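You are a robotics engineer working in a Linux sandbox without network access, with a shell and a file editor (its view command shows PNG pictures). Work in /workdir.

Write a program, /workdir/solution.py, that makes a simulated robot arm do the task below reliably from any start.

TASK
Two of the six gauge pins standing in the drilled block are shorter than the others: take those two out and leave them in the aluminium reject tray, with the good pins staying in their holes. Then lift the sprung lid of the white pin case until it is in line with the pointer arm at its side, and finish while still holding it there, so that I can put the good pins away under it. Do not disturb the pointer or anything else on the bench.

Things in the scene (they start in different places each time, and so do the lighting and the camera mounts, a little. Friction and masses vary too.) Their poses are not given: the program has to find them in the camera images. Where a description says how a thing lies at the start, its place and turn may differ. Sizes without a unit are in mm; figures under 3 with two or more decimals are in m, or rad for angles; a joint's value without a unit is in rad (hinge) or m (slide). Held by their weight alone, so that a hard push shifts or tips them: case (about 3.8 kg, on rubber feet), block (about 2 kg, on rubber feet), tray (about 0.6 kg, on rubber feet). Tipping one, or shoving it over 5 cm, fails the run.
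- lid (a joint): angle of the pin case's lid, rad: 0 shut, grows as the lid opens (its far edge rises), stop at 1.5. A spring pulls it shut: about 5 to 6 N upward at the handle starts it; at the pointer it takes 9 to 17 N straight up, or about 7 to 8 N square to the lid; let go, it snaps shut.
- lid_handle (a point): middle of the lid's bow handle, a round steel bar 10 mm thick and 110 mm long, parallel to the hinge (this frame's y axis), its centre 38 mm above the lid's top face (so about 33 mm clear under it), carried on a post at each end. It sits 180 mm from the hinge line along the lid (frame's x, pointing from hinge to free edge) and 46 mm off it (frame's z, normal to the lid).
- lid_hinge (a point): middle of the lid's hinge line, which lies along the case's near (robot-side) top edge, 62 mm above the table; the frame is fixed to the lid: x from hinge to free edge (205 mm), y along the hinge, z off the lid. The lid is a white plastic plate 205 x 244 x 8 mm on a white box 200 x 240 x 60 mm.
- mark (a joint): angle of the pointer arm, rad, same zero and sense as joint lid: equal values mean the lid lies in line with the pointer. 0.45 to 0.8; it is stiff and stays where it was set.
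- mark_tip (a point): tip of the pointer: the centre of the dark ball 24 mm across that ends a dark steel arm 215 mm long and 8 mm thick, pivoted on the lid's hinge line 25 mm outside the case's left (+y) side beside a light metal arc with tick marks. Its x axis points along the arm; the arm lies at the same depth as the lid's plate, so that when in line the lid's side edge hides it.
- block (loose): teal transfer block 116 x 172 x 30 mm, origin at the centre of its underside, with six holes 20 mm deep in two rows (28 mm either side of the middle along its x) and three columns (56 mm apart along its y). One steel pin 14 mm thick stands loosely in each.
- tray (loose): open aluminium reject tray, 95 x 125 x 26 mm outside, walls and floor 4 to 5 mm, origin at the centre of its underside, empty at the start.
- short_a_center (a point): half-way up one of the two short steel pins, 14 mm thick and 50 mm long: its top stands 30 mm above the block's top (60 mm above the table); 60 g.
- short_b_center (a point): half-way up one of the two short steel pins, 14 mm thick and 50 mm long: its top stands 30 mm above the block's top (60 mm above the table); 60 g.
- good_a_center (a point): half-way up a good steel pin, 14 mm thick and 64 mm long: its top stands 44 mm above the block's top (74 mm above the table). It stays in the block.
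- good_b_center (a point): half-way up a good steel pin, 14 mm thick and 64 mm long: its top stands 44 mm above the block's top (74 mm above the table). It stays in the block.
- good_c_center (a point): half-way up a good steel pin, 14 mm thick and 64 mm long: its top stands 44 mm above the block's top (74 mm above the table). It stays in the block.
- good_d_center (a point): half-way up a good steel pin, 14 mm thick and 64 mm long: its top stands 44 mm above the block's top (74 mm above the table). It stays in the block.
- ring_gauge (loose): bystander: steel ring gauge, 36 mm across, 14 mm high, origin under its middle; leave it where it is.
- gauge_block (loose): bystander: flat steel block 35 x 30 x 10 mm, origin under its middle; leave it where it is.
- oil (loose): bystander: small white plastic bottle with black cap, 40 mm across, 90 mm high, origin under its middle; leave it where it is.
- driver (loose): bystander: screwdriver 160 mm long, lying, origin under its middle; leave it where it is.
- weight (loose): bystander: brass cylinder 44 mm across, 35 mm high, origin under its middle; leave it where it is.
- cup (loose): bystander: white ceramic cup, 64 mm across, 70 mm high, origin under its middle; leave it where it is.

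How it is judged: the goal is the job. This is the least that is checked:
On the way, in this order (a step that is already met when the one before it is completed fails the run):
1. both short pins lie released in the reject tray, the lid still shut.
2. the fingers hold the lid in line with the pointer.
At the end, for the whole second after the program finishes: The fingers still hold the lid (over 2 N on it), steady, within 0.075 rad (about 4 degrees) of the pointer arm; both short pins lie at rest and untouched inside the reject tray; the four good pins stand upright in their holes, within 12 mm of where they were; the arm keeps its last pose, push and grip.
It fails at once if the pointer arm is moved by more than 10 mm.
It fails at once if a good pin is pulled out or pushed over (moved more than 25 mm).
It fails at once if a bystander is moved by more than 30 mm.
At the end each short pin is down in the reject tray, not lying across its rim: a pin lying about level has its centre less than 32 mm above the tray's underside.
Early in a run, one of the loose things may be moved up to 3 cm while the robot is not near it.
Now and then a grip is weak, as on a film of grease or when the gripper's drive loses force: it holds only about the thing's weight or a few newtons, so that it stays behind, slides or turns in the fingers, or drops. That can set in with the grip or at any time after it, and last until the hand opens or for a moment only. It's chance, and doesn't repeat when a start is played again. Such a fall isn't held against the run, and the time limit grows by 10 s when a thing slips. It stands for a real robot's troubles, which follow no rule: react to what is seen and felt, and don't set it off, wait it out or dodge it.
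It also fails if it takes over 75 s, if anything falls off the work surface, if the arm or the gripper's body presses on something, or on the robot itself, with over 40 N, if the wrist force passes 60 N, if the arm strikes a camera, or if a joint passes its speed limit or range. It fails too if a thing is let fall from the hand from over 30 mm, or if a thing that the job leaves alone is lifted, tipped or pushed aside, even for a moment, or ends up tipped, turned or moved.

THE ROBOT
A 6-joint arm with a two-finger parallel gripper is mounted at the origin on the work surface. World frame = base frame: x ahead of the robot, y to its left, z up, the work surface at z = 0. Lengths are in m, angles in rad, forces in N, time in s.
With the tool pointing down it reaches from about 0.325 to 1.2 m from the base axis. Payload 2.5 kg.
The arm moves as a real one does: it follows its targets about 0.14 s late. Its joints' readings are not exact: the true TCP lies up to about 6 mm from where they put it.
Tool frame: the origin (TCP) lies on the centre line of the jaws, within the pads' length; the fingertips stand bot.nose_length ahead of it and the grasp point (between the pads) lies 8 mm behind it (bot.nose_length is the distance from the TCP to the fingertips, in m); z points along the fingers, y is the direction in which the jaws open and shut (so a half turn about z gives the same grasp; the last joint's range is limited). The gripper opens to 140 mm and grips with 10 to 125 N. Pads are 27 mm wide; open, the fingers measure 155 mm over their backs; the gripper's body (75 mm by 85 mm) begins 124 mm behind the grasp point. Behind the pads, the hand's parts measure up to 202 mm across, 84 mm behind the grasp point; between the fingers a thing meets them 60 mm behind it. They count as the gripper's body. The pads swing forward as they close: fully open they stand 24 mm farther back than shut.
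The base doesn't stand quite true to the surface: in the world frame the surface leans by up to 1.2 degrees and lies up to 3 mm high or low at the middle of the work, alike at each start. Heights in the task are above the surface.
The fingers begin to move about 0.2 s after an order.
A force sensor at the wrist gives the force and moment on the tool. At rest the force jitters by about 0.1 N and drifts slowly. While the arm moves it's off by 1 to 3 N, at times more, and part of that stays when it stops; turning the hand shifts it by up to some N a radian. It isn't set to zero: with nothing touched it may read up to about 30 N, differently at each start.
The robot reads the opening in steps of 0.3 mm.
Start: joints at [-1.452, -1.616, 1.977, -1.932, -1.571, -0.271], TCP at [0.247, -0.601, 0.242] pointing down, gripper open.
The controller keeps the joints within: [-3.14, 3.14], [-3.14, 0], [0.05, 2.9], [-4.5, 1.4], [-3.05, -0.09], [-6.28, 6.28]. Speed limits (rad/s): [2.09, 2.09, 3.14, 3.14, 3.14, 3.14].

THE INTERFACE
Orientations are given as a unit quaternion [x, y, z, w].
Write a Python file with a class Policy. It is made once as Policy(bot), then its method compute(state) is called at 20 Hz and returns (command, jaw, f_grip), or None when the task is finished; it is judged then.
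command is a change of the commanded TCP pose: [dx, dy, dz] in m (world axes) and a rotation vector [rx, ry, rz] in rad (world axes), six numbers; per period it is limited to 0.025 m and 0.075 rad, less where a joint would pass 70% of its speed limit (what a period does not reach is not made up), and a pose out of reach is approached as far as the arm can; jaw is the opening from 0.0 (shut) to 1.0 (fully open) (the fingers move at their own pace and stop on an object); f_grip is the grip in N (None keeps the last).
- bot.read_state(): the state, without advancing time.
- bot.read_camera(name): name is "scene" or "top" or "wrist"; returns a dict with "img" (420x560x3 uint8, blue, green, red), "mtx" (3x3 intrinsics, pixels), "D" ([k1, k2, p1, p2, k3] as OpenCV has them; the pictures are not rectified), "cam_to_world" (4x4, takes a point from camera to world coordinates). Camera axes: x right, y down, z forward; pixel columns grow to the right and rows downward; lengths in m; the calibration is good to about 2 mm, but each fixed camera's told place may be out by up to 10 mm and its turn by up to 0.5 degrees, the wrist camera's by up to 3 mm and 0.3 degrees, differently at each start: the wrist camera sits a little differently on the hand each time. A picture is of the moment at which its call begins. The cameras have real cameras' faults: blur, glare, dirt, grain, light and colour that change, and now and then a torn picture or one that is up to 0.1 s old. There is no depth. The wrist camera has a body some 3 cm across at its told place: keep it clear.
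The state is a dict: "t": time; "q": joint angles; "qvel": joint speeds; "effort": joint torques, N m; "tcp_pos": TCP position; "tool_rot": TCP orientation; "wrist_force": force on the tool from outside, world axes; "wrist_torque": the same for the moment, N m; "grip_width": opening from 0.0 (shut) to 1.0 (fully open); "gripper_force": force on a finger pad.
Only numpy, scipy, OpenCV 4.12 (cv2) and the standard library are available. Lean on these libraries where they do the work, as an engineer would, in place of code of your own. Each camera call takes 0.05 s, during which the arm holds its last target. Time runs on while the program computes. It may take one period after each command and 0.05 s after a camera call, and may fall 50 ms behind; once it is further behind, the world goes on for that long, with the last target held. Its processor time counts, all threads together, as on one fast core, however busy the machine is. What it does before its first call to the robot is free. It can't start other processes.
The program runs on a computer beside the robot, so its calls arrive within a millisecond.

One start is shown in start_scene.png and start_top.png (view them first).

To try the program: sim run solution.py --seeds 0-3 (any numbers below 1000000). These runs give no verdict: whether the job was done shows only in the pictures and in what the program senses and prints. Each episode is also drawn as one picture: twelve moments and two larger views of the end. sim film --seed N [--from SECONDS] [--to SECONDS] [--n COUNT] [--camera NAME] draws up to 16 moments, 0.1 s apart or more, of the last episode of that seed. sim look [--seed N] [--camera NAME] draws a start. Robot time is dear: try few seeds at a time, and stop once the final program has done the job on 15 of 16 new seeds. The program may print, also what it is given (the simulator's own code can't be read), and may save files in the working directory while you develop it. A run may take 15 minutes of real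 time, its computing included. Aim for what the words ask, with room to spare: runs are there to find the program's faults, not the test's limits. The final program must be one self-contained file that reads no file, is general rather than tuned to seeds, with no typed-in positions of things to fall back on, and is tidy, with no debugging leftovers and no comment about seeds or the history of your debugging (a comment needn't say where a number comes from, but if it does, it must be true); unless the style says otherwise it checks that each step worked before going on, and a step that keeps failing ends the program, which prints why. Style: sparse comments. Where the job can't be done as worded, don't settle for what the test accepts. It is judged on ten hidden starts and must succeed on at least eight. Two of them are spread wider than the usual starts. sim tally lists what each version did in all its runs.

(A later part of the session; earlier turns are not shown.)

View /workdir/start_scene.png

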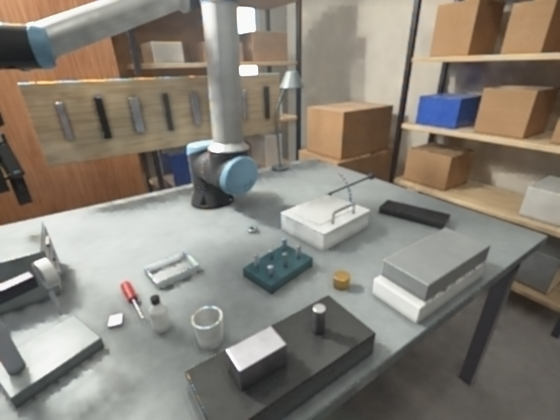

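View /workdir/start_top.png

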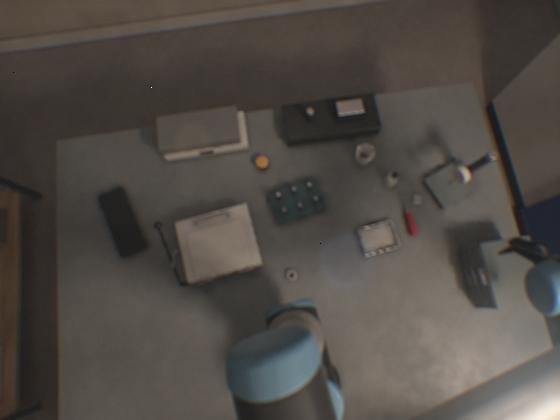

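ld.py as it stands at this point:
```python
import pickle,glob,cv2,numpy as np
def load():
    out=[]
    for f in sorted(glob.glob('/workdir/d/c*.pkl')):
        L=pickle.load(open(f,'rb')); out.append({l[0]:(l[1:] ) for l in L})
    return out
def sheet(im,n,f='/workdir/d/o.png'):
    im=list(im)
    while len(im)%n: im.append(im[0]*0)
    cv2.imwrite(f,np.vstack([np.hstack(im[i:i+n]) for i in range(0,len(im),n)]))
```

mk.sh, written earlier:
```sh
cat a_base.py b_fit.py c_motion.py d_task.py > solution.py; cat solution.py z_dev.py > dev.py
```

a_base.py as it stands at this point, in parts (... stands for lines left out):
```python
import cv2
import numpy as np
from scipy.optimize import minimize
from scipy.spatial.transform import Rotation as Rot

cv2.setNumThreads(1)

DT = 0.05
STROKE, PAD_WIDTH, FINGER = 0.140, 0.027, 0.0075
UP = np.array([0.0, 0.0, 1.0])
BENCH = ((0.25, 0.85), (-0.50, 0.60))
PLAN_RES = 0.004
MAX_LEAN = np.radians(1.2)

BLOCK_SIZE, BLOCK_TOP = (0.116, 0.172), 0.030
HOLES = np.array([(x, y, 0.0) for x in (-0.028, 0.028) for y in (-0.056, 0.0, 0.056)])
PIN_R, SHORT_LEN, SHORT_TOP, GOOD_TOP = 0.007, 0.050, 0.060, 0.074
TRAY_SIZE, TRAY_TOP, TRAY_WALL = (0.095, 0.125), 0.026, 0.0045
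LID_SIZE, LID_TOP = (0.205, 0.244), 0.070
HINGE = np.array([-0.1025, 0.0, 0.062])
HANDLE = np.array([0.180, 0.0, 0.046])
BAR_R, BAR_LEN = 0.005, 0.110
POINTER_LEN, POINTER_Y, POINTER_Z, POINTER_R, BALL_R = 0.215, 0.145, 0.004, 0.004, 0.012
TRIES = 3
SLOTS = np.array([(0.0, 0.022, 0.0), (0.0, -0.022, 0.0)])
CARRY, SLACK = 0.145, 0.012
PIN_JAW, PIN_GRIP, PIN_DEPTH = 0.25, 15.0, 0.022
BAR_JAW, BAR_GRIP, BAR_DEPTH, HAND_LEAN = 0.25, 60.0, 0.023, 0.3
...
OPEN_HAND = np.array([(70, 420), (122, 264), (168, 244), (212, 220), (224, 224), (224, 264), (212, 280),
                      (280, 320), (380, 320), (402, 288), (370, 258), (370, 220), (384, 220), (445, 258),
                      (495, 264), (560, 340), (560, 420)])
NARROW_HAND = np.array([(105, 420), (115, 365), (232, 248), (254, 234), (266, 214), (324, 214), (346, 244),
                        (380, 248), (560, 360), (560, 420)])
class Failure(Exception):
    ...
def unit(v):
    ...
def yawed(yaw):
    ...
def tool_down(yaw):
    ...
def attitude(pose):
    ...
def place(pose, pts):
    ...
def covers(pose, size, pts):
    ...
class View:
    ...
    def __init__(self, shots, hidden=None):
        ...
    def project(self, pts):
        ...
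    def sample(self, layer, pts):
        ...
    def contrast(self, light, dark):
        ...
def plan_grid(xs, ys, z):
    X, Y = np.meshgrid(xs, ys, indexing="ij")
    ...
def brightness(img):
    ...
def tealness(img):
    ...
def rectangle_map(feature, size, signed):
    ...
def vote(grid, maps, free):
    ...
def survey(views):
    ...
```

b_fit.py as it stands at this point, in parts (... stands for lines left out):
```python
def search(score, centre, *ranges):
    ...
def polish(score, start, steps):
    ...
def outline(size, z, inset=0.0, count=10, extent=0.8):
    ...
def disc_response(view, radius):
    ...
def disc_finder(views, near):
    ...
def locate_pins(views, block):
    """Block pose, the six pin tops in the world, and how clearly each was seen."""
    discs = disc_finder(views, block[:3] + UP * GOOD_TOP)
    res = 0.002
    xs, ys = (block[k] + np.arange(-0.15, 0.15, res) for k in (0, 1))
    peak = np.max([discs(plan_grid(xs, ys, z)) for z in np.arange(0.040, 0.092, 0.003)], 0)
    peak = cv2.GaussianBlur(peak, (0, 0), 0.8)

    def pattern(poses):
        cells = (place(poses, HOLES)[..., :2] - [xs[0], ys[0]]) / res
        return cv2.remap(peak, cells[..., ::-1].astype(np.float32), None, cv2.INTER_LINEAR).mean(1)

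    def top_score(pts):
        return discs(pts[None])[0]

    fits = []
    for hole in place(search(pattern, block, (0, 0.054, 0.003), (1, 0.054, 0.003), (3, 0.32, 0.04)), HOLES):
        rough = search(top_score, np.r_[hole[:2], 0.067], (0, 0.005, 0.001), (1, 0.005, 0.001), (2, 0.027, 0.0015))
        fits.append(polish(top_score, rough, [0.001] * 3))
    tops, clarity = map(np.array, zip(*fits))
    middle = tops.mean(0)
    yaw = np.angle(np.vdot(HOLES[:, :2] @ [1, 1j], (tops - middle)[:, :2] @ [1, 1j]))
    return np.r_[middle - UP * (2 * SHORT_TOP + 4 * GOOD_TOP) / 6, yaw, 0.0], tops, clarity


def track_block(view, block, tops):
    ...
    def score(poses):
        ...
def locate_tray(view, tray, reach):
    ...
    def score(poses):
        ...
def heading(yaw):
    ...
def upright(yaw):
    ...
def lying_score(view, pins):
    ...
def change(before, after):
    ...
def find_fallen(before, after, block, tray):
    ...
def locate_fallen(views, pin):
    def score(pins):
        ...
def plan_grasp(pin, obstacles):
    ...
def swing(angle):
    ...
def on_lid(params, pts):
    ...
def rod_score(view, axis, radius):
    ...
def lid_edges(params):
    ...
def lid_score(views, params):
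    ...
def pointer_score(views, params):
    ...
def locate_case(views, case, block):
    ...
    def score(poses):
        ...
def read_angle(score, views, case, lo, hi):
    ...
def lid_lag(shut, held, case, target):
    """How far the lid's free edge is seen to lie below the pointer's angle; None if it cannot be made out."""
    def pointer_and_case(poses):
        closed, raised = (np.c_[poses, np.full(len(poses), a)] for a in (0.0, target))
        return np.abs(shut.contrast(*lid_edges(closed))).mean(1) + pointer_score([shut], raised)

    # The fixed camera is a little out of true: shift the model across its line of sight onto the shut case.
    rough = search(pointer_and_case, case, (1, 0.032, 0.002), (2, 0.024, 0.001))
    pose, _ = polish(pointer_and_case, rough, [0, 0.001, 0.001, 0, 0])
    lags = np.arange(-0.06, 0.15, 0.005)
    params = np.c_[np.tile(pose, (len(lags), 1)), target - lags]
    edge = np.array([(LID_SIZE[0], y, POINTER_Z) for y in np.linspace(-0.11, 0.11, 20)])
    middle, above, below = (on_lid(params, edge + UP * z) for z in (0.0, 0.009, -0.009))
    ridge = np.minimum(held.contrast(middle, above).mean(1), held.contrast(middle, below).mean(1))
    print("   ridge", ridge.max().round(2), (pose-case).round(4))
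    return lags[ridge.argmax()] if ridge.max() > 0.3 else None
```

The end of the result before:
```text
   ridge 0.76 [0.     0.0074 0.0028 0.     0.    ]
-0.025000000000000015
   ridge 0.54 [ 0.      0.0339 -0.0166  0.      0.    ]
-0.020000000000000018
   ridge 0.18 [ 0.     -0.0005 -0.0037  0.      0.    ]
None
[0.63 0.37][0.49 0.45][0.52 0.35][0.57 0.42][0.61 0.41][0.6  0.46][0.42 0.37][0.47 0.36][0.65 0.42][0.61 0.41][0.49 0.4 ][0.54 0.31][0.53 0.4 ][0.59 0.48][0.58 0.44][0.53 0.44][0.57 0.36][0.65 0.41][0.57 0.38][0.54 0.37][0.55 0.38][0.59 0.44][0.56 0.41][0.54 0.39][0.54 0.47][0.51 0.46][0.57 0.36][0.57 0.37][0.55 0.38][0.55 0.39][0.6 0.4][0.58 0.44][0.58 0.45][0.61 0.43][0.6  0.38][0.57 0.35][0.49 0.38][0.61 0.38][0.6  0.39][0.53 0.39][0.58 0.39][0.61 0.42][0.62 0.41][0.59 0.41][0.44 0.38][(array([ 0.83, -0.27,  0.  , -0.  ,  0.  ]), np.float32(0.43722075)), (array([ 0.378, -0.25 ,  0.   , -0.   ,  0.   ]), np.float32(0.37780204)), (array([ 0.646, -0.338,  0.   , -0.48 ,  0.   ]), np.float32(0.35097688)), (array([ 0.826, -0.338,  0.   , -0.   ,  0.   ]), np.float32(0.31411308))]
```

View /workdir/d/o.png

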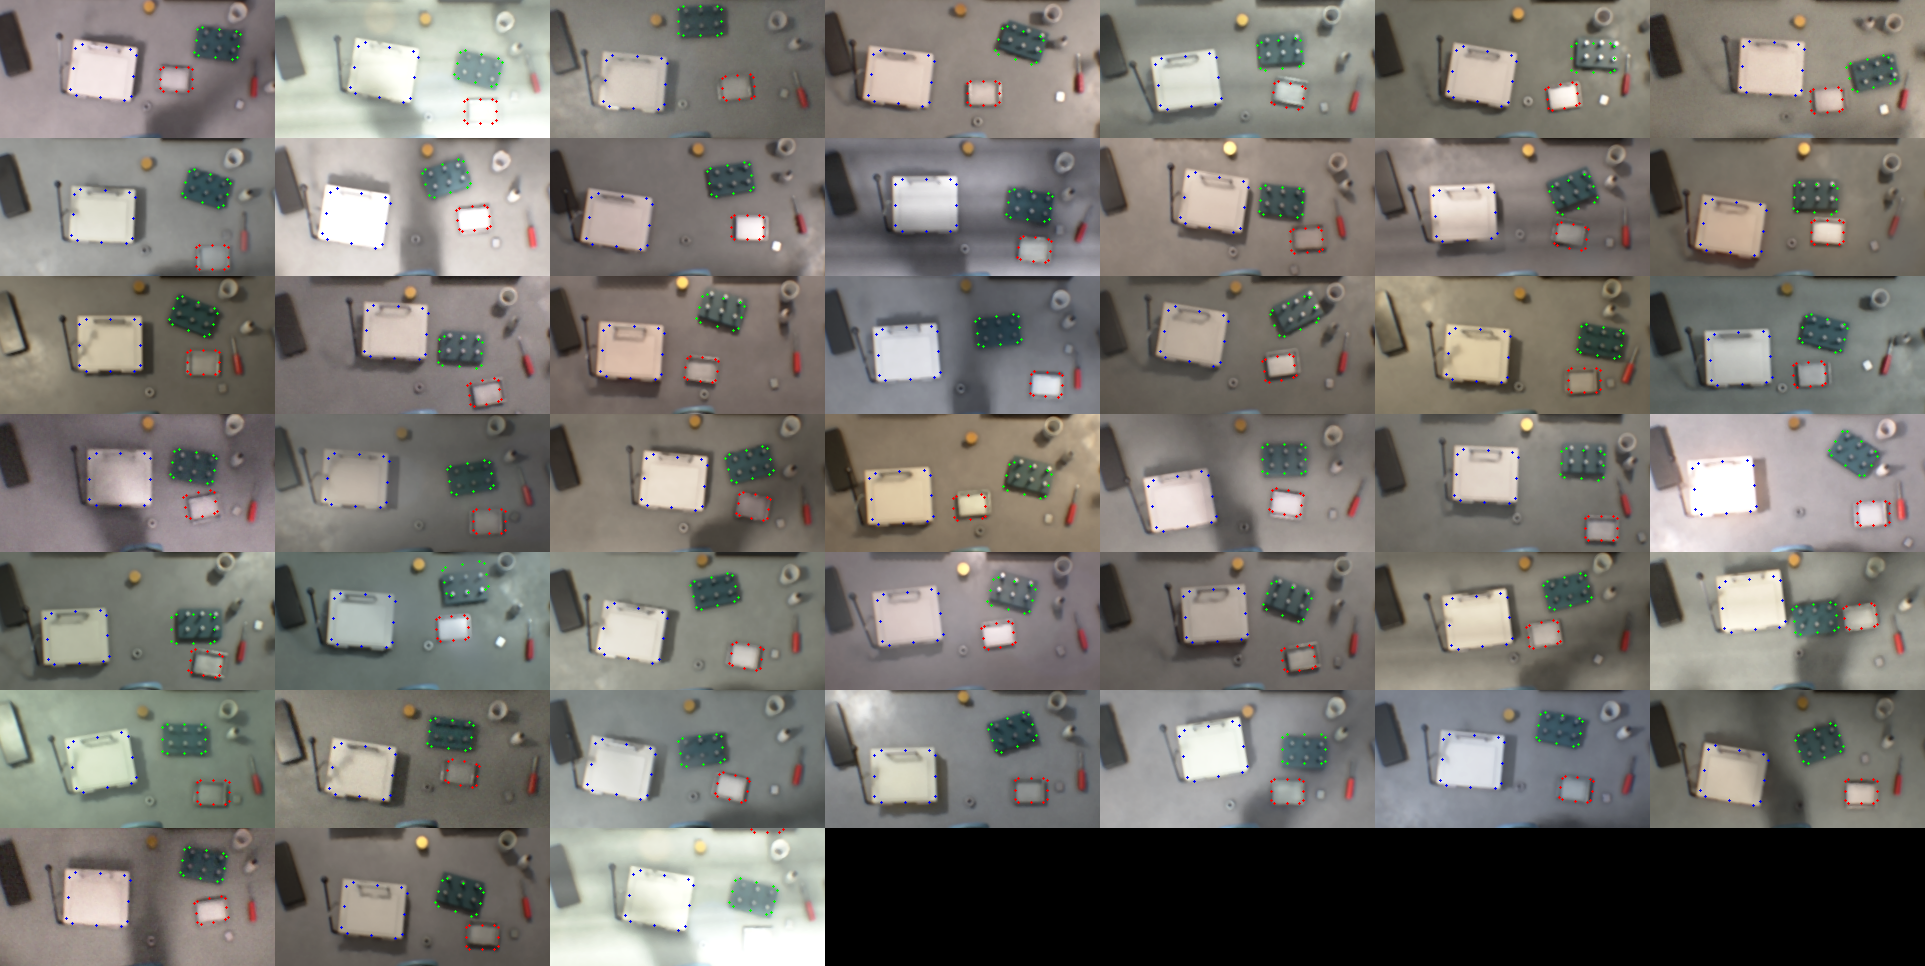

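```bash
cd /workdir; python3 - <<'E'
s=open('a_base.py').read()
s=s.replace("BENCH = ((0.25, 0.85)","BENCH = ((0.25, 0.82)")
open('a_base.py','w').write(s)
s=open('b_fit.py').read()
s=s.replace("np.arange(-0.15, 0.15, res)","np.arange(-0.16, 0.16, res)").replace("(0, 0.054, 0.003), (1, 0.054, 0.003), (3, 0.32, 0.04)","(0, 0.075, 0.003), (1, 0.075, 0.003), (3, 0.32, 0.04)")
a=s.index("    def pointer_and_case"); b=s.index("    lags = ")
s=s[:a]+'''    def shifted(shifts, angle):
        return np.c_[case[:3] + shifts @ shut.R[:, :2].T, np.tile([*case[3:], angle], (len(shifts), 1))]

    def fit(shifts):
        edges = np.abs(shut.contrast(*lid_edges(shifted(shifts, 0.0)))).mean(1)
        return edges + pointer_score([shut], shifted(shifts, target))

    # The fixed camera is a little out of true: shift the model across its line of sight onto the shut case.
    shift, _ = polish(fit, search(fit, np.zeros(2), (0, 0.026, 0.002), (1, 0.026, 0.001)), [0.001, 0.001])
'''+s[b:]
s=s.replace("    params = np.c_[np.tile(pose, (len(lags), 1)), target - lags]\n","    params = np.vstack([shifted(shift[None], target - lag) for lag in lags])\n").replace("(pose-case).round(4)","shift.round(4)")
open('b_fit.py','w').write(s)
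E
sh mk.sh; mkdir d/r3; mv d/r*.pkl d/r3; sim run dev.py --seeds 11,0,100-109 | grep -v 'track\|drawn\|gripped\|give'
```

```text
seed 11: ran (47.53 s, 2.38 s of it while the program computed)
  peaks (forces smoothed over 0.04 s; joint_speed as a share of its limit): {'wrist_N': 12.01, 'joint_speed': 0.55}
  printed:
      0.1 s  survey 0.57 0.52 [0.38, 0.35, 0.34, 0.31]
      6.3 s  pin heights [59. 74. 60. 73. 75. 74.] mm [0.69 0.75 0.75 0.66 0.79 0.68] [ 0.527  -0.2103 -0.0094 -0.2499  0.    ]
      6.3 s  trays [0.72, 0.48, 0.43, 0.45]
      8.2 s  tray [-0.0092  0.0261  0.      0.0132  0.    ] 0.40
     14.7 s  tray [0.0003 0.0003 0.     0.0032 0.    ] 0.32
     18.2 s  set down [ 0.0001 -0.0001 -0.0001] 0.0127
     20.0 s  change 0.110
     20.0 s  fallen? [ 0.51  -0.237  0.035  0.785] 0.23
     20.0 s  a short pin is in the tray
     26.8 s  tray [ 0.     -0.0001  0.      0.0059  0.    ] 0.33
     30.8 s  set down [ 0.     -0.0001 -0.0032] 0.0130
     32.6 s  change 0.044
     32.6 s  fallen? [ 0.543 -0.141  0.035  0.196] 0.24
     32.6 s  a short pin is in the tray
     38.4 s  pointer at 0.770 rad 0.49 0.82 [ 0.5205  0.1626 -0.0014 -0.1517  0.0209]
       ridge 0.64 [-0.0075  0.0021]
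     46.0 s  lag -0.025000000000000015 [ 4.7  0.5 -5.2]
     46.2 s  holding the lid in line with the pointer
    log r980854_24
seed 0: ran (54.49 s, 1.94 s of it while the program computed)
  peaks (forces smoothed over 0.04 s; joint_speed as a share of its limit): {'wrist_N': 10.23, 'joint_speed': 0.6}
  printed:
      0.1 s  survey 0.46 0.47 [0.62, 0.39, 0.34, 0.33]
      6.9 s  pin heights [71. 59. 62. 73. 75. 76.] mm [0.63 0.67 0.51 0.67 0.73 0.55] [ 0.5487 -0.0008 -0.0035  0.1523  0.    ]
      6.9 s  trays [0.89, 0.5, 0.42, 0.43]
      8.5 s  tray [ 0.003  -0.0172  0.      0.0149  0.    ] 0.25
     13.9 s  the pin stayed behind or dropped
     19.9 s  tray [-0.0012 -0.002   0.      0.0079  0.    ] 0.23
     23.7 s  set down [ 0.0002 -0.0001 -0.0031] 0.0127
     25.6 s  change 0.011
     25.6 s  fallen? [ 0.546 -0.002  0.041 -0.196] 0.21
     25.6 s  a short pin is in the tray
       weak 0.013524 4.200686439871788
     33.3 s  tray [ 0.0002 -0.0005  0.      0.0109  0.    ] 0.21
     38.2 s  set down [ 0.    0.   -0.01] 0.0130
     40.1 s  change 0.017
     40.1 s  fallen? [0.516 0.025 0.041 1.374] 0.22
     40.1 s  a short pin is in the tray
     45.8 s  pointer at 0.699 rad 0.21 0.80 [ 0.4688  0.3071  0.0021 -0.1639  0.016 ]
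       ridge 0.38 [ 0.0011 -0.0105]
     52.9 s  lag -0.04000000000000001 [ 6.1 -1.  -7.4]
     53.2 s  holding the lid in line with the pointer
    log r995087_139
seed 100: ran (46.88 s, 2.03 s of it while the program computed)
  peaks (forces smoothed over 0.04 s; joint_speed as a share of its limit): {'wrist_N': 8.61, 'joint_speed': 0.58}
  printed:
      0.1 s  survey 0.51 0.67 [0.53, 0.37, 0.3, 0.3]
      6.5 s  pin heights [73. 75. 61. 71. 60. 76.] mm [0.68 0.77 0.72 0.77 0.79 0.74] [ 0.5799 -0.1663 -0.0074  0.2643  0.    ]
      6.5 s  trays [0.99, 0.52, 0.56, 0.43]
      8.1 s  tray [0.0107 0.0185 0.     0.0088 0.    ] 0.46
     14.7 s  tray [-0.0008 -0.0003  0.     -0.0019  0.    ] 0.42
     18.4 s  set down [ 0.0001 -0.     -0.0022] 0.0127
     20.2 s  change 0.123
     20.2 s  fallen? [ 0.624 -0.178  0.037 -0.982] 0.28
     20.2 s  a short pin is in the tray
     26.7 s  tray [-0.0001 -0.0003  0.      0.0143  0.    ] 0.40
     30.6 s  set down [-0.      0.     -0.0033] 0.0127
     32.4 s  change 0.092
     32.4 s  fallen? [ 0.549 -0.149  0.037 -1.374] 0.27
     32.4 s  a short pin is in the tray
     38.2 s  pointer at 0.667 rad 0.52 0.67 [ 0.4985  0.2755  0.0013 -0.1445  0.0191]
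       ridge 0.35 [0.0116 0.0003]
     45.4 s  lag -0.06 [ 4.7  0.9 -5.7]
     45.6 s  holding the lid in line with the pointer
    log r5465_323
seed 101: ran (47.98 s, 2.12 s of it while the program computed)
  peaks (forces smoothed over 0.04 s; joint_speed as a share of its limit): {'wrist_N': 10.39, 'joint_speed': 0.49}
  printed:
      0.1 s  survey 0.49 0.56 [0.56, 0.37, 0.33, 0.33]
      7.1 s  pin heights [72. 75. 75. 73. 60. 61.] mm [0.73 0.77 0.7  0.7  0.79 0.8 ] [ 0.6728 -0.0673 -0.0061  0.1611  0.    ]
      7.1 s  trays [1.16, 0.51, 0.47, 0.46]
      9.0 s  tray [-0.0242  0.0009  0.     -0.0097  0.    ] 0.59
     16.0 s  tray [ 0.0006 -0.0001  0.      0.0102  0.    ] 0.44
     19.1 s  set down [ 0.0001 -0.0001  0.0017] 0.0124
     20.9 s  change 0.315
     20.9 s  fallen? [ 0.695 -0.044  0.038 -0.196] 0.30
     20.9 s  a short pin is in the tray
     28.1 s  tray [0.0003 0.0001 0.     0.003  0.    ] 0.41
     32.1 s  set down [ 0.0001 -0.0001 -0.0042] 0.0127
     34.0 s  change 0.218
     34.0 s  fallen? [ 0.683  0.01   0.038 -0.196] 0.33
     34.0 s  a short pin is in the tray
     39.9 s  pointer at 0.581 rad 0.58 0.80 [5.112e-01 2.122e-01 5.000e-04 4.520e-02 2.090e-02]
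       ridge 0.53 [0.0031 0.0046]
     46.5 s  lag -0.030000000000000013 [ 4.5  1.6 -6.3]
     46.7 s  holding the lid in line with the pointer
    log r999692_824
seed 102: ran (46.81 s, 2.06 s of it while the program computed)
  peaks (forces smoothed over 0.04 s; joint_speed as a share of its limit): {'wrist_N': 8.82, 'joint_speed': 0.45}
  printed:
      0.1 s  survey 0.45 0.70 [0.56, 0.33, 0.3, 0.3]
      7.1 s  pin heights [73. 74. 62. 73. 60. 75.] mm [0.71 0.75 0.61 0.76 0.76 0.68] [ 0.5729 -0.1138 -0.0072 -0.0774  0.    ]
      7.1 s  trays [0.99, 0.45, 0.44, 0.4]
      8.6 s  tray [ 0.0002 -0.0001  0.      0.0008  0.    ] 0.44
     15.4 s  tray [-0.0001 -0.0002  0.      0.0172  0.    ] 0.36
     18.9 s  set down [ 0.     -0.     -0.0012] 0.0127
     20.7 s  change 0.205
     20.7 s  fallen? [ 0.37  -0.069  0.011 -1.571] 0.27
     20.7 s  a short pin is in the tray
     27.4 s  tray [-0.0002  0.0001  0.     -0.0205  0.    ] 0.35
     31.2 s  set down [ 0.0001 -0.0001 -0.0029] 0.0127
     33.1 s  change 0.247
     33.1 s  fallen? [ 0.367 -0.123  0.011 -1.571] 0.32
     33.1 s  a short pin is in the tray
     38.9 s  pointer at 0.550 rad 0.58 0.70 [ 0.5293  0.1323 -0.0035 -0.0591  0.0141]
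       ridge 0.74 [-0.0075 -0.0079]
     45.3 s  lag -0.01500000000000002 [ 5.2  0.2 -5.2]
     45.5 s  holding the lid in line with the pointer
    log r997598_547
seed 103: ran (48.13 s, 2.12 s of it while the program computed)
  peaks (forces smoothed over 0.04 s; joint_speed as a share of its limit): {'wrist_N': 9.83, 'joint_speed': 0.52}
  printed:
      0.1 s  survey 0.55 0.53 [0.6, 0.35, 0.33, 0.32]
      6.7 s  pin heights [75. 59. 61. 74. 73. 74.] mm [0.56 0.7  0.69 0.62 0.78 0.74] [ 0.5449 -0.1319 -0.0067 -0.2189  0.    ]
      6.7 s  trays [0.89, 0.47, 0.48, 0.46]
      8.6 s  tray [-0.0006  0.0001  0.     -0.0069  0.    ] 0.41
     15.3 s  tray [ 0.     -0.0015  0.      0.01    0.    ] 0.28
     19.1 s  set down [-0.      0.     -0.0033] 0.0127
     21.0 s  change 0.044
     21.0 s  fallen? [ 0.545 -0.122  0.037  0.393] 0.21
     21.0 s  a short pin is in the tray
     27.9 s  tray [-0.0003  0.0003  0.     -0.0121  0.    ] 0.28
     31.7 s  set down [-0.      0.     -0.0029] 0.0124
     33.6 s  change 0.100
     33.6 s  fallen? [ 0.412 -0.275  0.012 -0.589] 0.21
     33.6 s  a short pin is in the tray
     39.5 s  pointer at 0.666 rad 0.53 0.78 [0.4637 0.2946 0.0013 0.1483 0.0189]
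       ridge 0.37 [-0.0041  0.0097]
     46.6 s  lag -0.045000000000000005 [ 5.1  2.  -6.3]
     46.8 s  holding the lid in line with the pointer
    log r356_683
seed 104: ran (52.04 s, 2.19 s of it while the program computed)
  peaks (forces smoothed over 0.04 s; joint_speed as a share of its limit): {'wrist_N': 8.6, 'joint_speed': 0.59}
  printed:
      0.1 s  survey 0.54 0.71 [0.64, 0.34, 0.33, 0.31]
      6.5 s  pin heights [73. 61. 74. 73. 61. 75.] mm [0.51 0.7  0.72 0.72 0.79 0.72] [ 0.5511 -0.1493 -0.0079  0.1518  0.    ]
      6.5 s  trays [1.13, 0.84, 0.43, 0.47]
      8.5 s  tray [-0.0213 -0.0144  0.     -0.004   0.    ] 0.49
     15.0 s  tray [0.0003 0.0002 0.     0.0143 0.    ] 0.37
     18.5 s  set down [-0.     -0.     -0.0008] 0.0127
     20.3 s  change 0.276
     20.3 s  fallen? [ 0.405 -0.099  0.011  0.785] 0.26
     20.3 s  a short pin is in the tray
     25.8 s  the pin stayed behind or dropped
     32.1 s  tray [-0.0004  0.0002  0.     -0.0147  0.    ] 0.34
     35.8 s  set down [ 0.     -0.0001 -0.0021] 0.0127
     37.7 s  change 0.217
     37.7 s  fallen? [ 0.594 -0.15   0.036 -0.982] 0.38
     37.7 s  a short pin is in the tray
     43.5 s  pointer at 0.719 rad 0.61 0.60 [ 4.802e-01  2.569e-01  2.000e-04 -1.284e-01  2.040e-02]
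       ridge 0.71 [0.0082 0.01  ]
     50.5 s  lag -0.03500000000000001 [ 5.8 -0.1 -6.5]
     50.7 s  holding the lid in line with the pointer
    log r993369_510
seed 105: ran (48.92 s, 1.67 s of it while the program computed)
  peaks (forces smoothed over 0.04 s; joint_speed as a share of its limit): {'wrist_N': 16.5, 'joint_speed': 0.55}
  printed:
      0.1 s  survey 0.49 0.58 [0.57, 0.35, 0.34, 0.3]
      6.5 s  pin heights [72. 76. 60. 57. 75. 76.] mm [0.64 0.77 0.72 0.75 0.75 0.65] [ 0.5138 -0.129  -0.007  -0.3076  0.    ]
      6.5 s  trays [0.9, 0.45, 0.45, 0.44]
      8.1 s  tray [-0.0011  0.0003  0.     -0.0126  0.    ] 0.56
     14.9 s  tray [-0.0006 -0.0008  0.      0.0184  0.    ] 0.40
     18.6 s  set down [ 0.     -0.0001 -0.0025] 0.0127
     20.5 s  change 0.111
     20.5 s  fallen? [ 0.496 -0.197  0.037  0.196] 0.29
     20.5 s  a short pin is in the tray
       weak 0.014352 1.564018651843071
     28.5 s  tray [-0.0004  0.0001  0.     -0.0197  0.    ] 0.39
     32.7 s  set down [-0.     -0.     -0.0053] 0.0127
     34.6 s  change 0.143
     34.6 s  fallen? [ 0.48  -0.086  0.037  0.785] 0.31
     34.6 s  a short pin is in the tray
     40.5 s  pointer at 0.617 rad 0.40 0.74 [0.4905 0.1976 0.0016 0.0235 0.0209]
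       ridge 0.63 [-0.0097 -0.0086]
     47.4 s  lag -0.005000000000000025 [ 3.7  1.  -6.4]
     47.6 s  holding the lid in line with the pointer
    log r986044_186
seed 106: ran (47.58 s, 1.77 s of it while the program computed)
  peaks (forces smoothed over 0.04 s; joint_speed as a share of its limit): {'wrist_N': 8.42, 'joint_speed': 0.45}
  printed:
      0.1 s  survey 0.66 0.63 [0.57, 0.36, 0.35, 0.33]
      6.2 s  pin heights [69. 74. 76. 57. 75. 64.] mm [0.71 0.79 0.72 0.78 0.79 0.71] [ 0.5414 -0.1914 -0.0085  0.1964  0.    ]
      6.2 s  trays [1.08, 0.47, 0.44, 0.67]
      7.9 s  tray [ 0.0249 -0.0085  0.     -0.0009  0.    ] 0.55
     14.6 s  tray [-0.0004 -0.0011  0.      0.0154  0.    ] 0.39
     18.2 s  set down [ 0.     -0.     -0.0015] 0.0127
     20.0 s  change 0.187
     20.0 s  fallen? [ 0.557 -0.258  0.035  0.589] 0.29
     20.0 s  a short pin is in the tray
     26.9 s  tray [-0.0001  0.      0.     -0.0108  0.    ] 0.37
     31.8 s  set down [ 0.    0.   -0.01] 0.0135
     33.7 s  change 0.270
     33.7 s  fallen? [ 0.368 -0.306  0.01  -0.982] 0.26
     33.7 s  a short pin is in the tray
     39.6 s  pointer at 0.567 rad 0.55 0.90 [ 0.5697  0.1224 -0.0022  0.0034  0.02  ]
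       ridge 0.36 [-0.0048 -0.0025]
     46.1 s  lag -0.045000000000000005 [ 4.8  2.1 -6.1]
     46.3 s  holding the lid in line with the pointer
    log r993661_707
seed 107: ran (45.88 s, 1.72 s of it while the program computed)
  peaks (forces smoothed over 0.04 s; joint_speed as a share of its limit): {'wrist_N': 9.71, 'joint_speed': 0.49}
  printed:
      0.1 s  survey 0.53 0.64 [0.59, 0.32, 0.32, 0.32]
      6.3 s  pin heights [71. 75. 77. 71. 61. 61.] mm [0.69 0.79 0.71 0.7  0.81 0.75] [ 0.5982 -0.3077 -0.0111 -0.3371  0.    ]
      6.3 s  trays [0.98, 0.44, 0.55, 0.48]
      8.1 s  tray [-0.011  -0.025   0.      0.0038  0.    ] 0.39
     15.0 s  tray [ 0.0014 -0.0008  0.      0.0022  0.    ] 0.34
     17.7 s  set down [ 0.0001 -0.0001  0.0022] 0.0127
     19.6 s  change 0.290
     19.6 s  fallen? [ 0.434 -0.092  0.007  0.393] 0.25
     19.6 s  a short pin is in the tray
     26.6 s  tray [-0.0009  0.      0.     -0.0016  0.    ] 0.31
     30.0 s  set down [ 0.0001 -0.0001  0.0002] 0.0127
     31.9 s  change 0.297
     31.9 s  fallen? [ 0.65  -0.248  0.033 -0.982] 0.34
     31.9 s  a short pin is in the tray
     37.7 s  pointer at 0.569 rad 0.48 0.74 [ 0.4762  0.2069 -0.0006  0.1042  0.0206]
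       ridge 0.3 [0.0021 0.0118]
     44.4 s  lag -0.045000000000000005 [ 4.6  2.4 -6.2]
     44.6 s  holding the lid in line with the pointer
    log r998336_732
seed 108: ran (43.4 s, 1.7 s of it while the program computed)
  peaks (forces smoothed over 0.04 s; joint_speed as a share of its limit): {'wrist_N': 24.39, 'joint_speed': 0.48}
  printed:
      0.1 s  survey 0.49 0.64 [0.62, 0.35, 0.33, 0.31]
      6.2 s  pin heights [71. 60. 77. 72. 60. 75.] mm [0.77 0.78 0.77 0.77 0.8  0.76] [ 0.5081 -0.214  -0.0096 -0.3101  0.    ]
      6.2 s  trays [1.14, 0.48, 0.43, 0.49]
      8.0 s  tray [-0.0212 -0.0126  0.     -0.0066  0.    ] 0.50
     14.6 s  tray [ 0.0002 -0.0004  0.      0.0169  0.    ] 0.44
     17.0 s  set down [-0.0001  0.      0.0074] 0.0124
     18.9 s  change 0.335
     18.9 s  fallen? [ 0.437 -0.01   0.009  0.196] 0.26
     18.9 s  a short pin is in the tray
     25.5 s  tray [ 0.0004 -0.0003  0.      0.0094  0.    ] 0.44
     28.2 s  set down [ 0.     -0.      0.0023] 0.0127
     30.1 s  change 0.282
     30.1 s  fallen? [ 0.473 -0.197  0.034  0.589] 0.26
     30.1 s  a short pin is in the tray
     35.9 s  pointer at 0.495 rad 0.57 0.82 [ 0.5382  0.2125 -0.0008 -0.0461  0.0203]
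       ridge 0.65 [ 0.0016 -0.0045]
     41.9 s  lag -0.020000000000000018 [ 4.4  1.7 -6.2]
     42.1 s  holding the lid in line with the pointer
    log r990971_523
seed 109: ran (48.19 s, 1.79 s of it while the program computed)
  peaks (forces smoothed over 0.04 s; joint_speed as a share of its limit): {'wrist_N': 17.88, 'joint_speed': 0.48}
  printed:
      0.1 s  survey 0.54 0.59 [0.6, 0.3, 0.3, 0.29]
      6.5 s  pin heights [73. 59. 77. 58. 74. 75.] mm [0.72 0.76 0.66 0.8  0.83 0.69] [ 0.5428 -0.0936 -0.0062  0.169   0.    ]
      6.5 s  trays [1.11, 0.47, 0.39, 0.43]
      8.0 s  tray [-0.0138 -0.0069  0.     -0.008   0.    ] 0.53
     15.4 s  tray [-0.0008  0.0006  0.     -0.0002  0.    ] 0.36
     19.1 s  set down [-0.      0.     -0.0016] 0.0132
     20.9 s  change 0.116
     20.9 s  fallen? [ 0.59  -0.132  0.038  1.374] 0.32
     20.9 s  a short pin is in the tray
     28.2 s  tray [ 0.0002 -0.0003  0.      0.014   0.    ] 0.38
     32.1 s  set down [-0.      0.     -0.0033] 0.0127
     33.9 s  change 0.078
     33.9 s  fallen? [ 0.528 -0.111  0.038 -1.374] 0.29
     33.9 s  a short pin is in the tray
     39.8 s  pointer at 0.596 rad 0.58 0.75 [ 0.5537  0.219   0.     -0.0555  0.0197]
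       ridge 0.44 [ 0.0083 -0.0001]
     46.7 s  lag -0.030000000000000013 [ 4.1  0.5 -6.4]
     46.9 s  holding the lid in line with the pointer
    log r990764_192
12 run
```

```bash
cd /workdir; cat > t4.py <<'E'
exec(open('t3.py').read())
import sys
ims=[]
for f in sorted(glob.glob('d/r*.pkl'))[:16]:
    r=pickle.load(open(f,'rb')); 
    try: a=float([m for t,m in r['msgs'] if 'pointer at' in m][0].split()[2])
    except: continue
    s=[s for s in r['shots'] if s[1]=='scene'][-1]; v=W(s)
    P=on_lid(np.r_[r['case'],a][None],np.array([(.205,.04,.004)]))[0,0]
    u=v.project(P).astype(int)
    im=cv2.resize(s[2]['img'][u[1]-24:u[1]+24,u[0]-40:u[0]+40],None,fx=6,fy=6,interpolation=cv2.INTER_CUBIC)
    im=cv2.normalize(im,None,0,255,cv2.NORM_MINMAX)
    cv2.putText(im,f[2:-4]+' %.2f '%a+[m for t,m in r['msgs'] if 'lag' in m][-1][:10],(5,280),0,.5,(0,0,255))
    ims.append(im)
sheet(ims,4)
E
python3 t4.py
```

View /workdir/d/o.png

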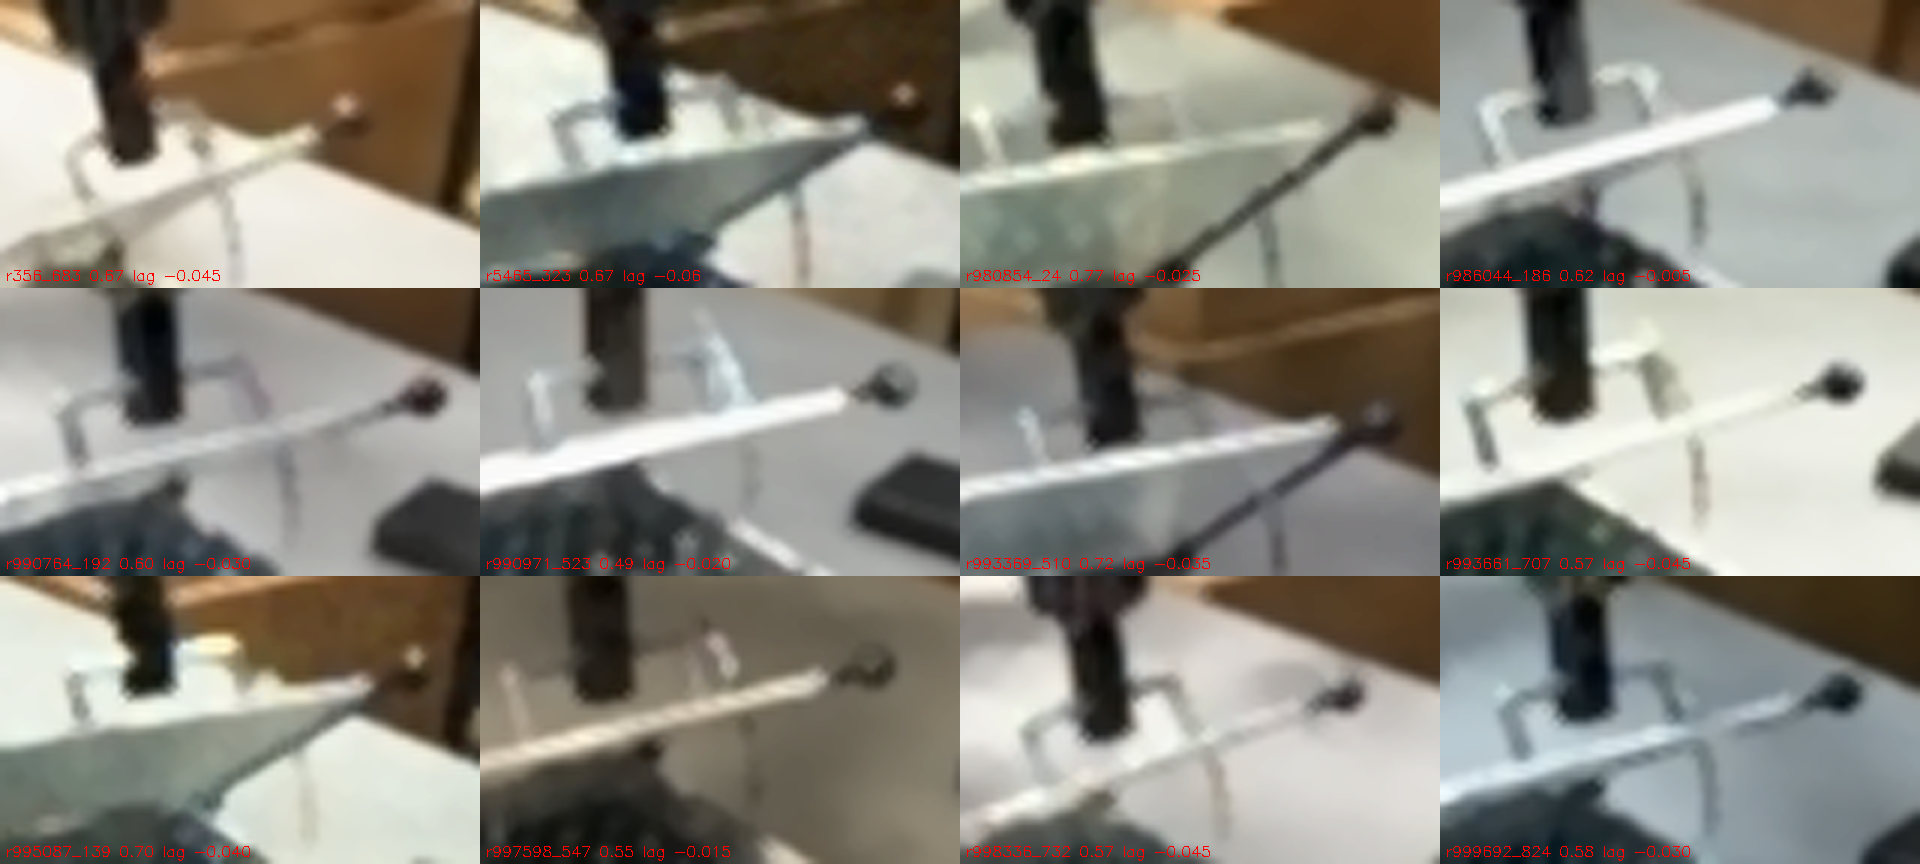

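```bash
cd /workdir; cat > t5.py <<'E'
exec(open('t3.py').read())
def lag2(shut, held, case, target):
    def shifted(shifts, angle):
        return np.c_[case[:3] + shifts @ shut.R[:, :2].T, np.tile([*case[3:], angle], (len(shifts), 1))]
    def pf(shifts): return pointer_score([shut], shifted(shifts, target))
    def fit(shifts):
        return np.abs(shut.contrast(*lid_edges(shifted(shifts, 0.0)))).mean(1) + pf(shifts)
    shift, _ = polish(fit, search(fit, np.zeros(2), (0, 0.026, 0.002), (1, 0.026, 0.001)), [0.001, 0.001])
    s2,c2=polish(pf,shift,[.001,.001])
    out=[]
    for sh in shift,s2:
      for off in (.009,.006):
        lags = np.arange(-0.1, 0.15, 0.005)
        params = np.vstack([shifted(sh[None], target - lag) for lag in lags])
        edge = np.array([(LID_SIZE[0], y, POINTER_Z) for y in np.linspace(-0.0, 0.11, 20)])
        middle, above, below = (on_lid(params, edge + UP * z) for z in (0.0, off, -off))
        ridge = np.minimum(held.contrast(middle, above).mean(1), held.contrast(middle, below).mean(1))
        out+=[lags[ridge.argmax()],ridge.max()]
    return np.round(out,3),(s2-shift).round(4),round(c2,2)
for f in sorted(glob.glob('d/r*.pkl')):
    r=pickle.load(open(f,'rb')); a=float([m for t,m in r['msgs'] if 'pointer at' in m][0].split()[2])
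    S=[W(s) for s in r['shots'] if s[1]=='scene']
    print(f,*lag2(S[1],S[-1],r['case'],a))
E
python3 t5.py; cat > ends.py <<'E'
import cv2,sys,glob,os,numpy as np
from ld import sheet
ims=[]
for s in sys.argv[1:]:
    f=max(glob.glob('pics/film_*_%s.png'%s),key=os.path.getmtime); im=cv2.imread(f)[675:]
    a=cv2.resize(im[110:330,740:1070],None,fx=1.9,fy=1.9,interpolation=cv2.INTER_CUBIC); cv2.putText(a,s,(5,25),0,.8,(0,0,255),2); ims.append(a)
sheet(ims,3)
E
python3 ends.py 11 0 100 101 102 103 104 105 106 107 108 109
```

View /workdir/d/o.png

```text
d/r356_683.pkl [-0.025  0.416 -0.03   0.294 -0.025  0.415 -0.03   0.328] [0.     0.0003] 0.24
d/r5465_323.pkl [-0.05   0.422 -0.05   0.281 -0.06   0.438 -0.055  0.282] [-0.0045  0.0021] 0.42
d/r980854_24.pkl [-0.025  0.547 -0.025  0.451 -0.035  0.547 -0.03   0.448] [-0.0013  0.0014] 0.59
d/r986044_186.pkl [-0.005  0.616  0.     0.43   0.     0.609  0.     0.446] [-0.0008  0.    ] 0.52
d/r990764_192.pkl [-0.03   0.404 -0.025  0.318 -0.03   0.409 -0.025  0.329] [-0.0007  0.    ] 0.58
d/r990971_523.pkl [-0.015  0.658 -0.015  0.457 -0.015  0.653 -0.01   0.469] [ 0.0007 -0.0003] 0.53
d/r993369_510.pkl [-0.03   0.688 -0.03   0.567 -0.06   0.698 -0.06   0.544] [-0.0169  0.0089] 0.37
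d/r993661_707.pkl [-0.025  0.306 -0.03   0.234 -0.025  0.305 -0.03   0.22 ] [ 0.0013 -0.0006] 0.64
d/r995087_139.pkl [-0.03   0.452 -0.025  0.307 -0.03   0.453 -0.025  0.307] [-0.0009  0.    ] 0.34
d/r997598_547.pkl [-0.015  0.742 -0.01   0.637 -0.01   0.745 -0.01   0.616] [ 0.0003 -0.0007] 0.55
d/r998336_732.pkl [-0.045  0.146 -0.045  0.126 -0.045  0.148 -0.045  0.13 ] [ 0.002 -0.001] 0.57
d/r999692_824.pkl [-0.015  0.536 -0.015  0.404 -0.02   0.53  -0.02   0.418] [0.0004 0.0001] 0.57
```

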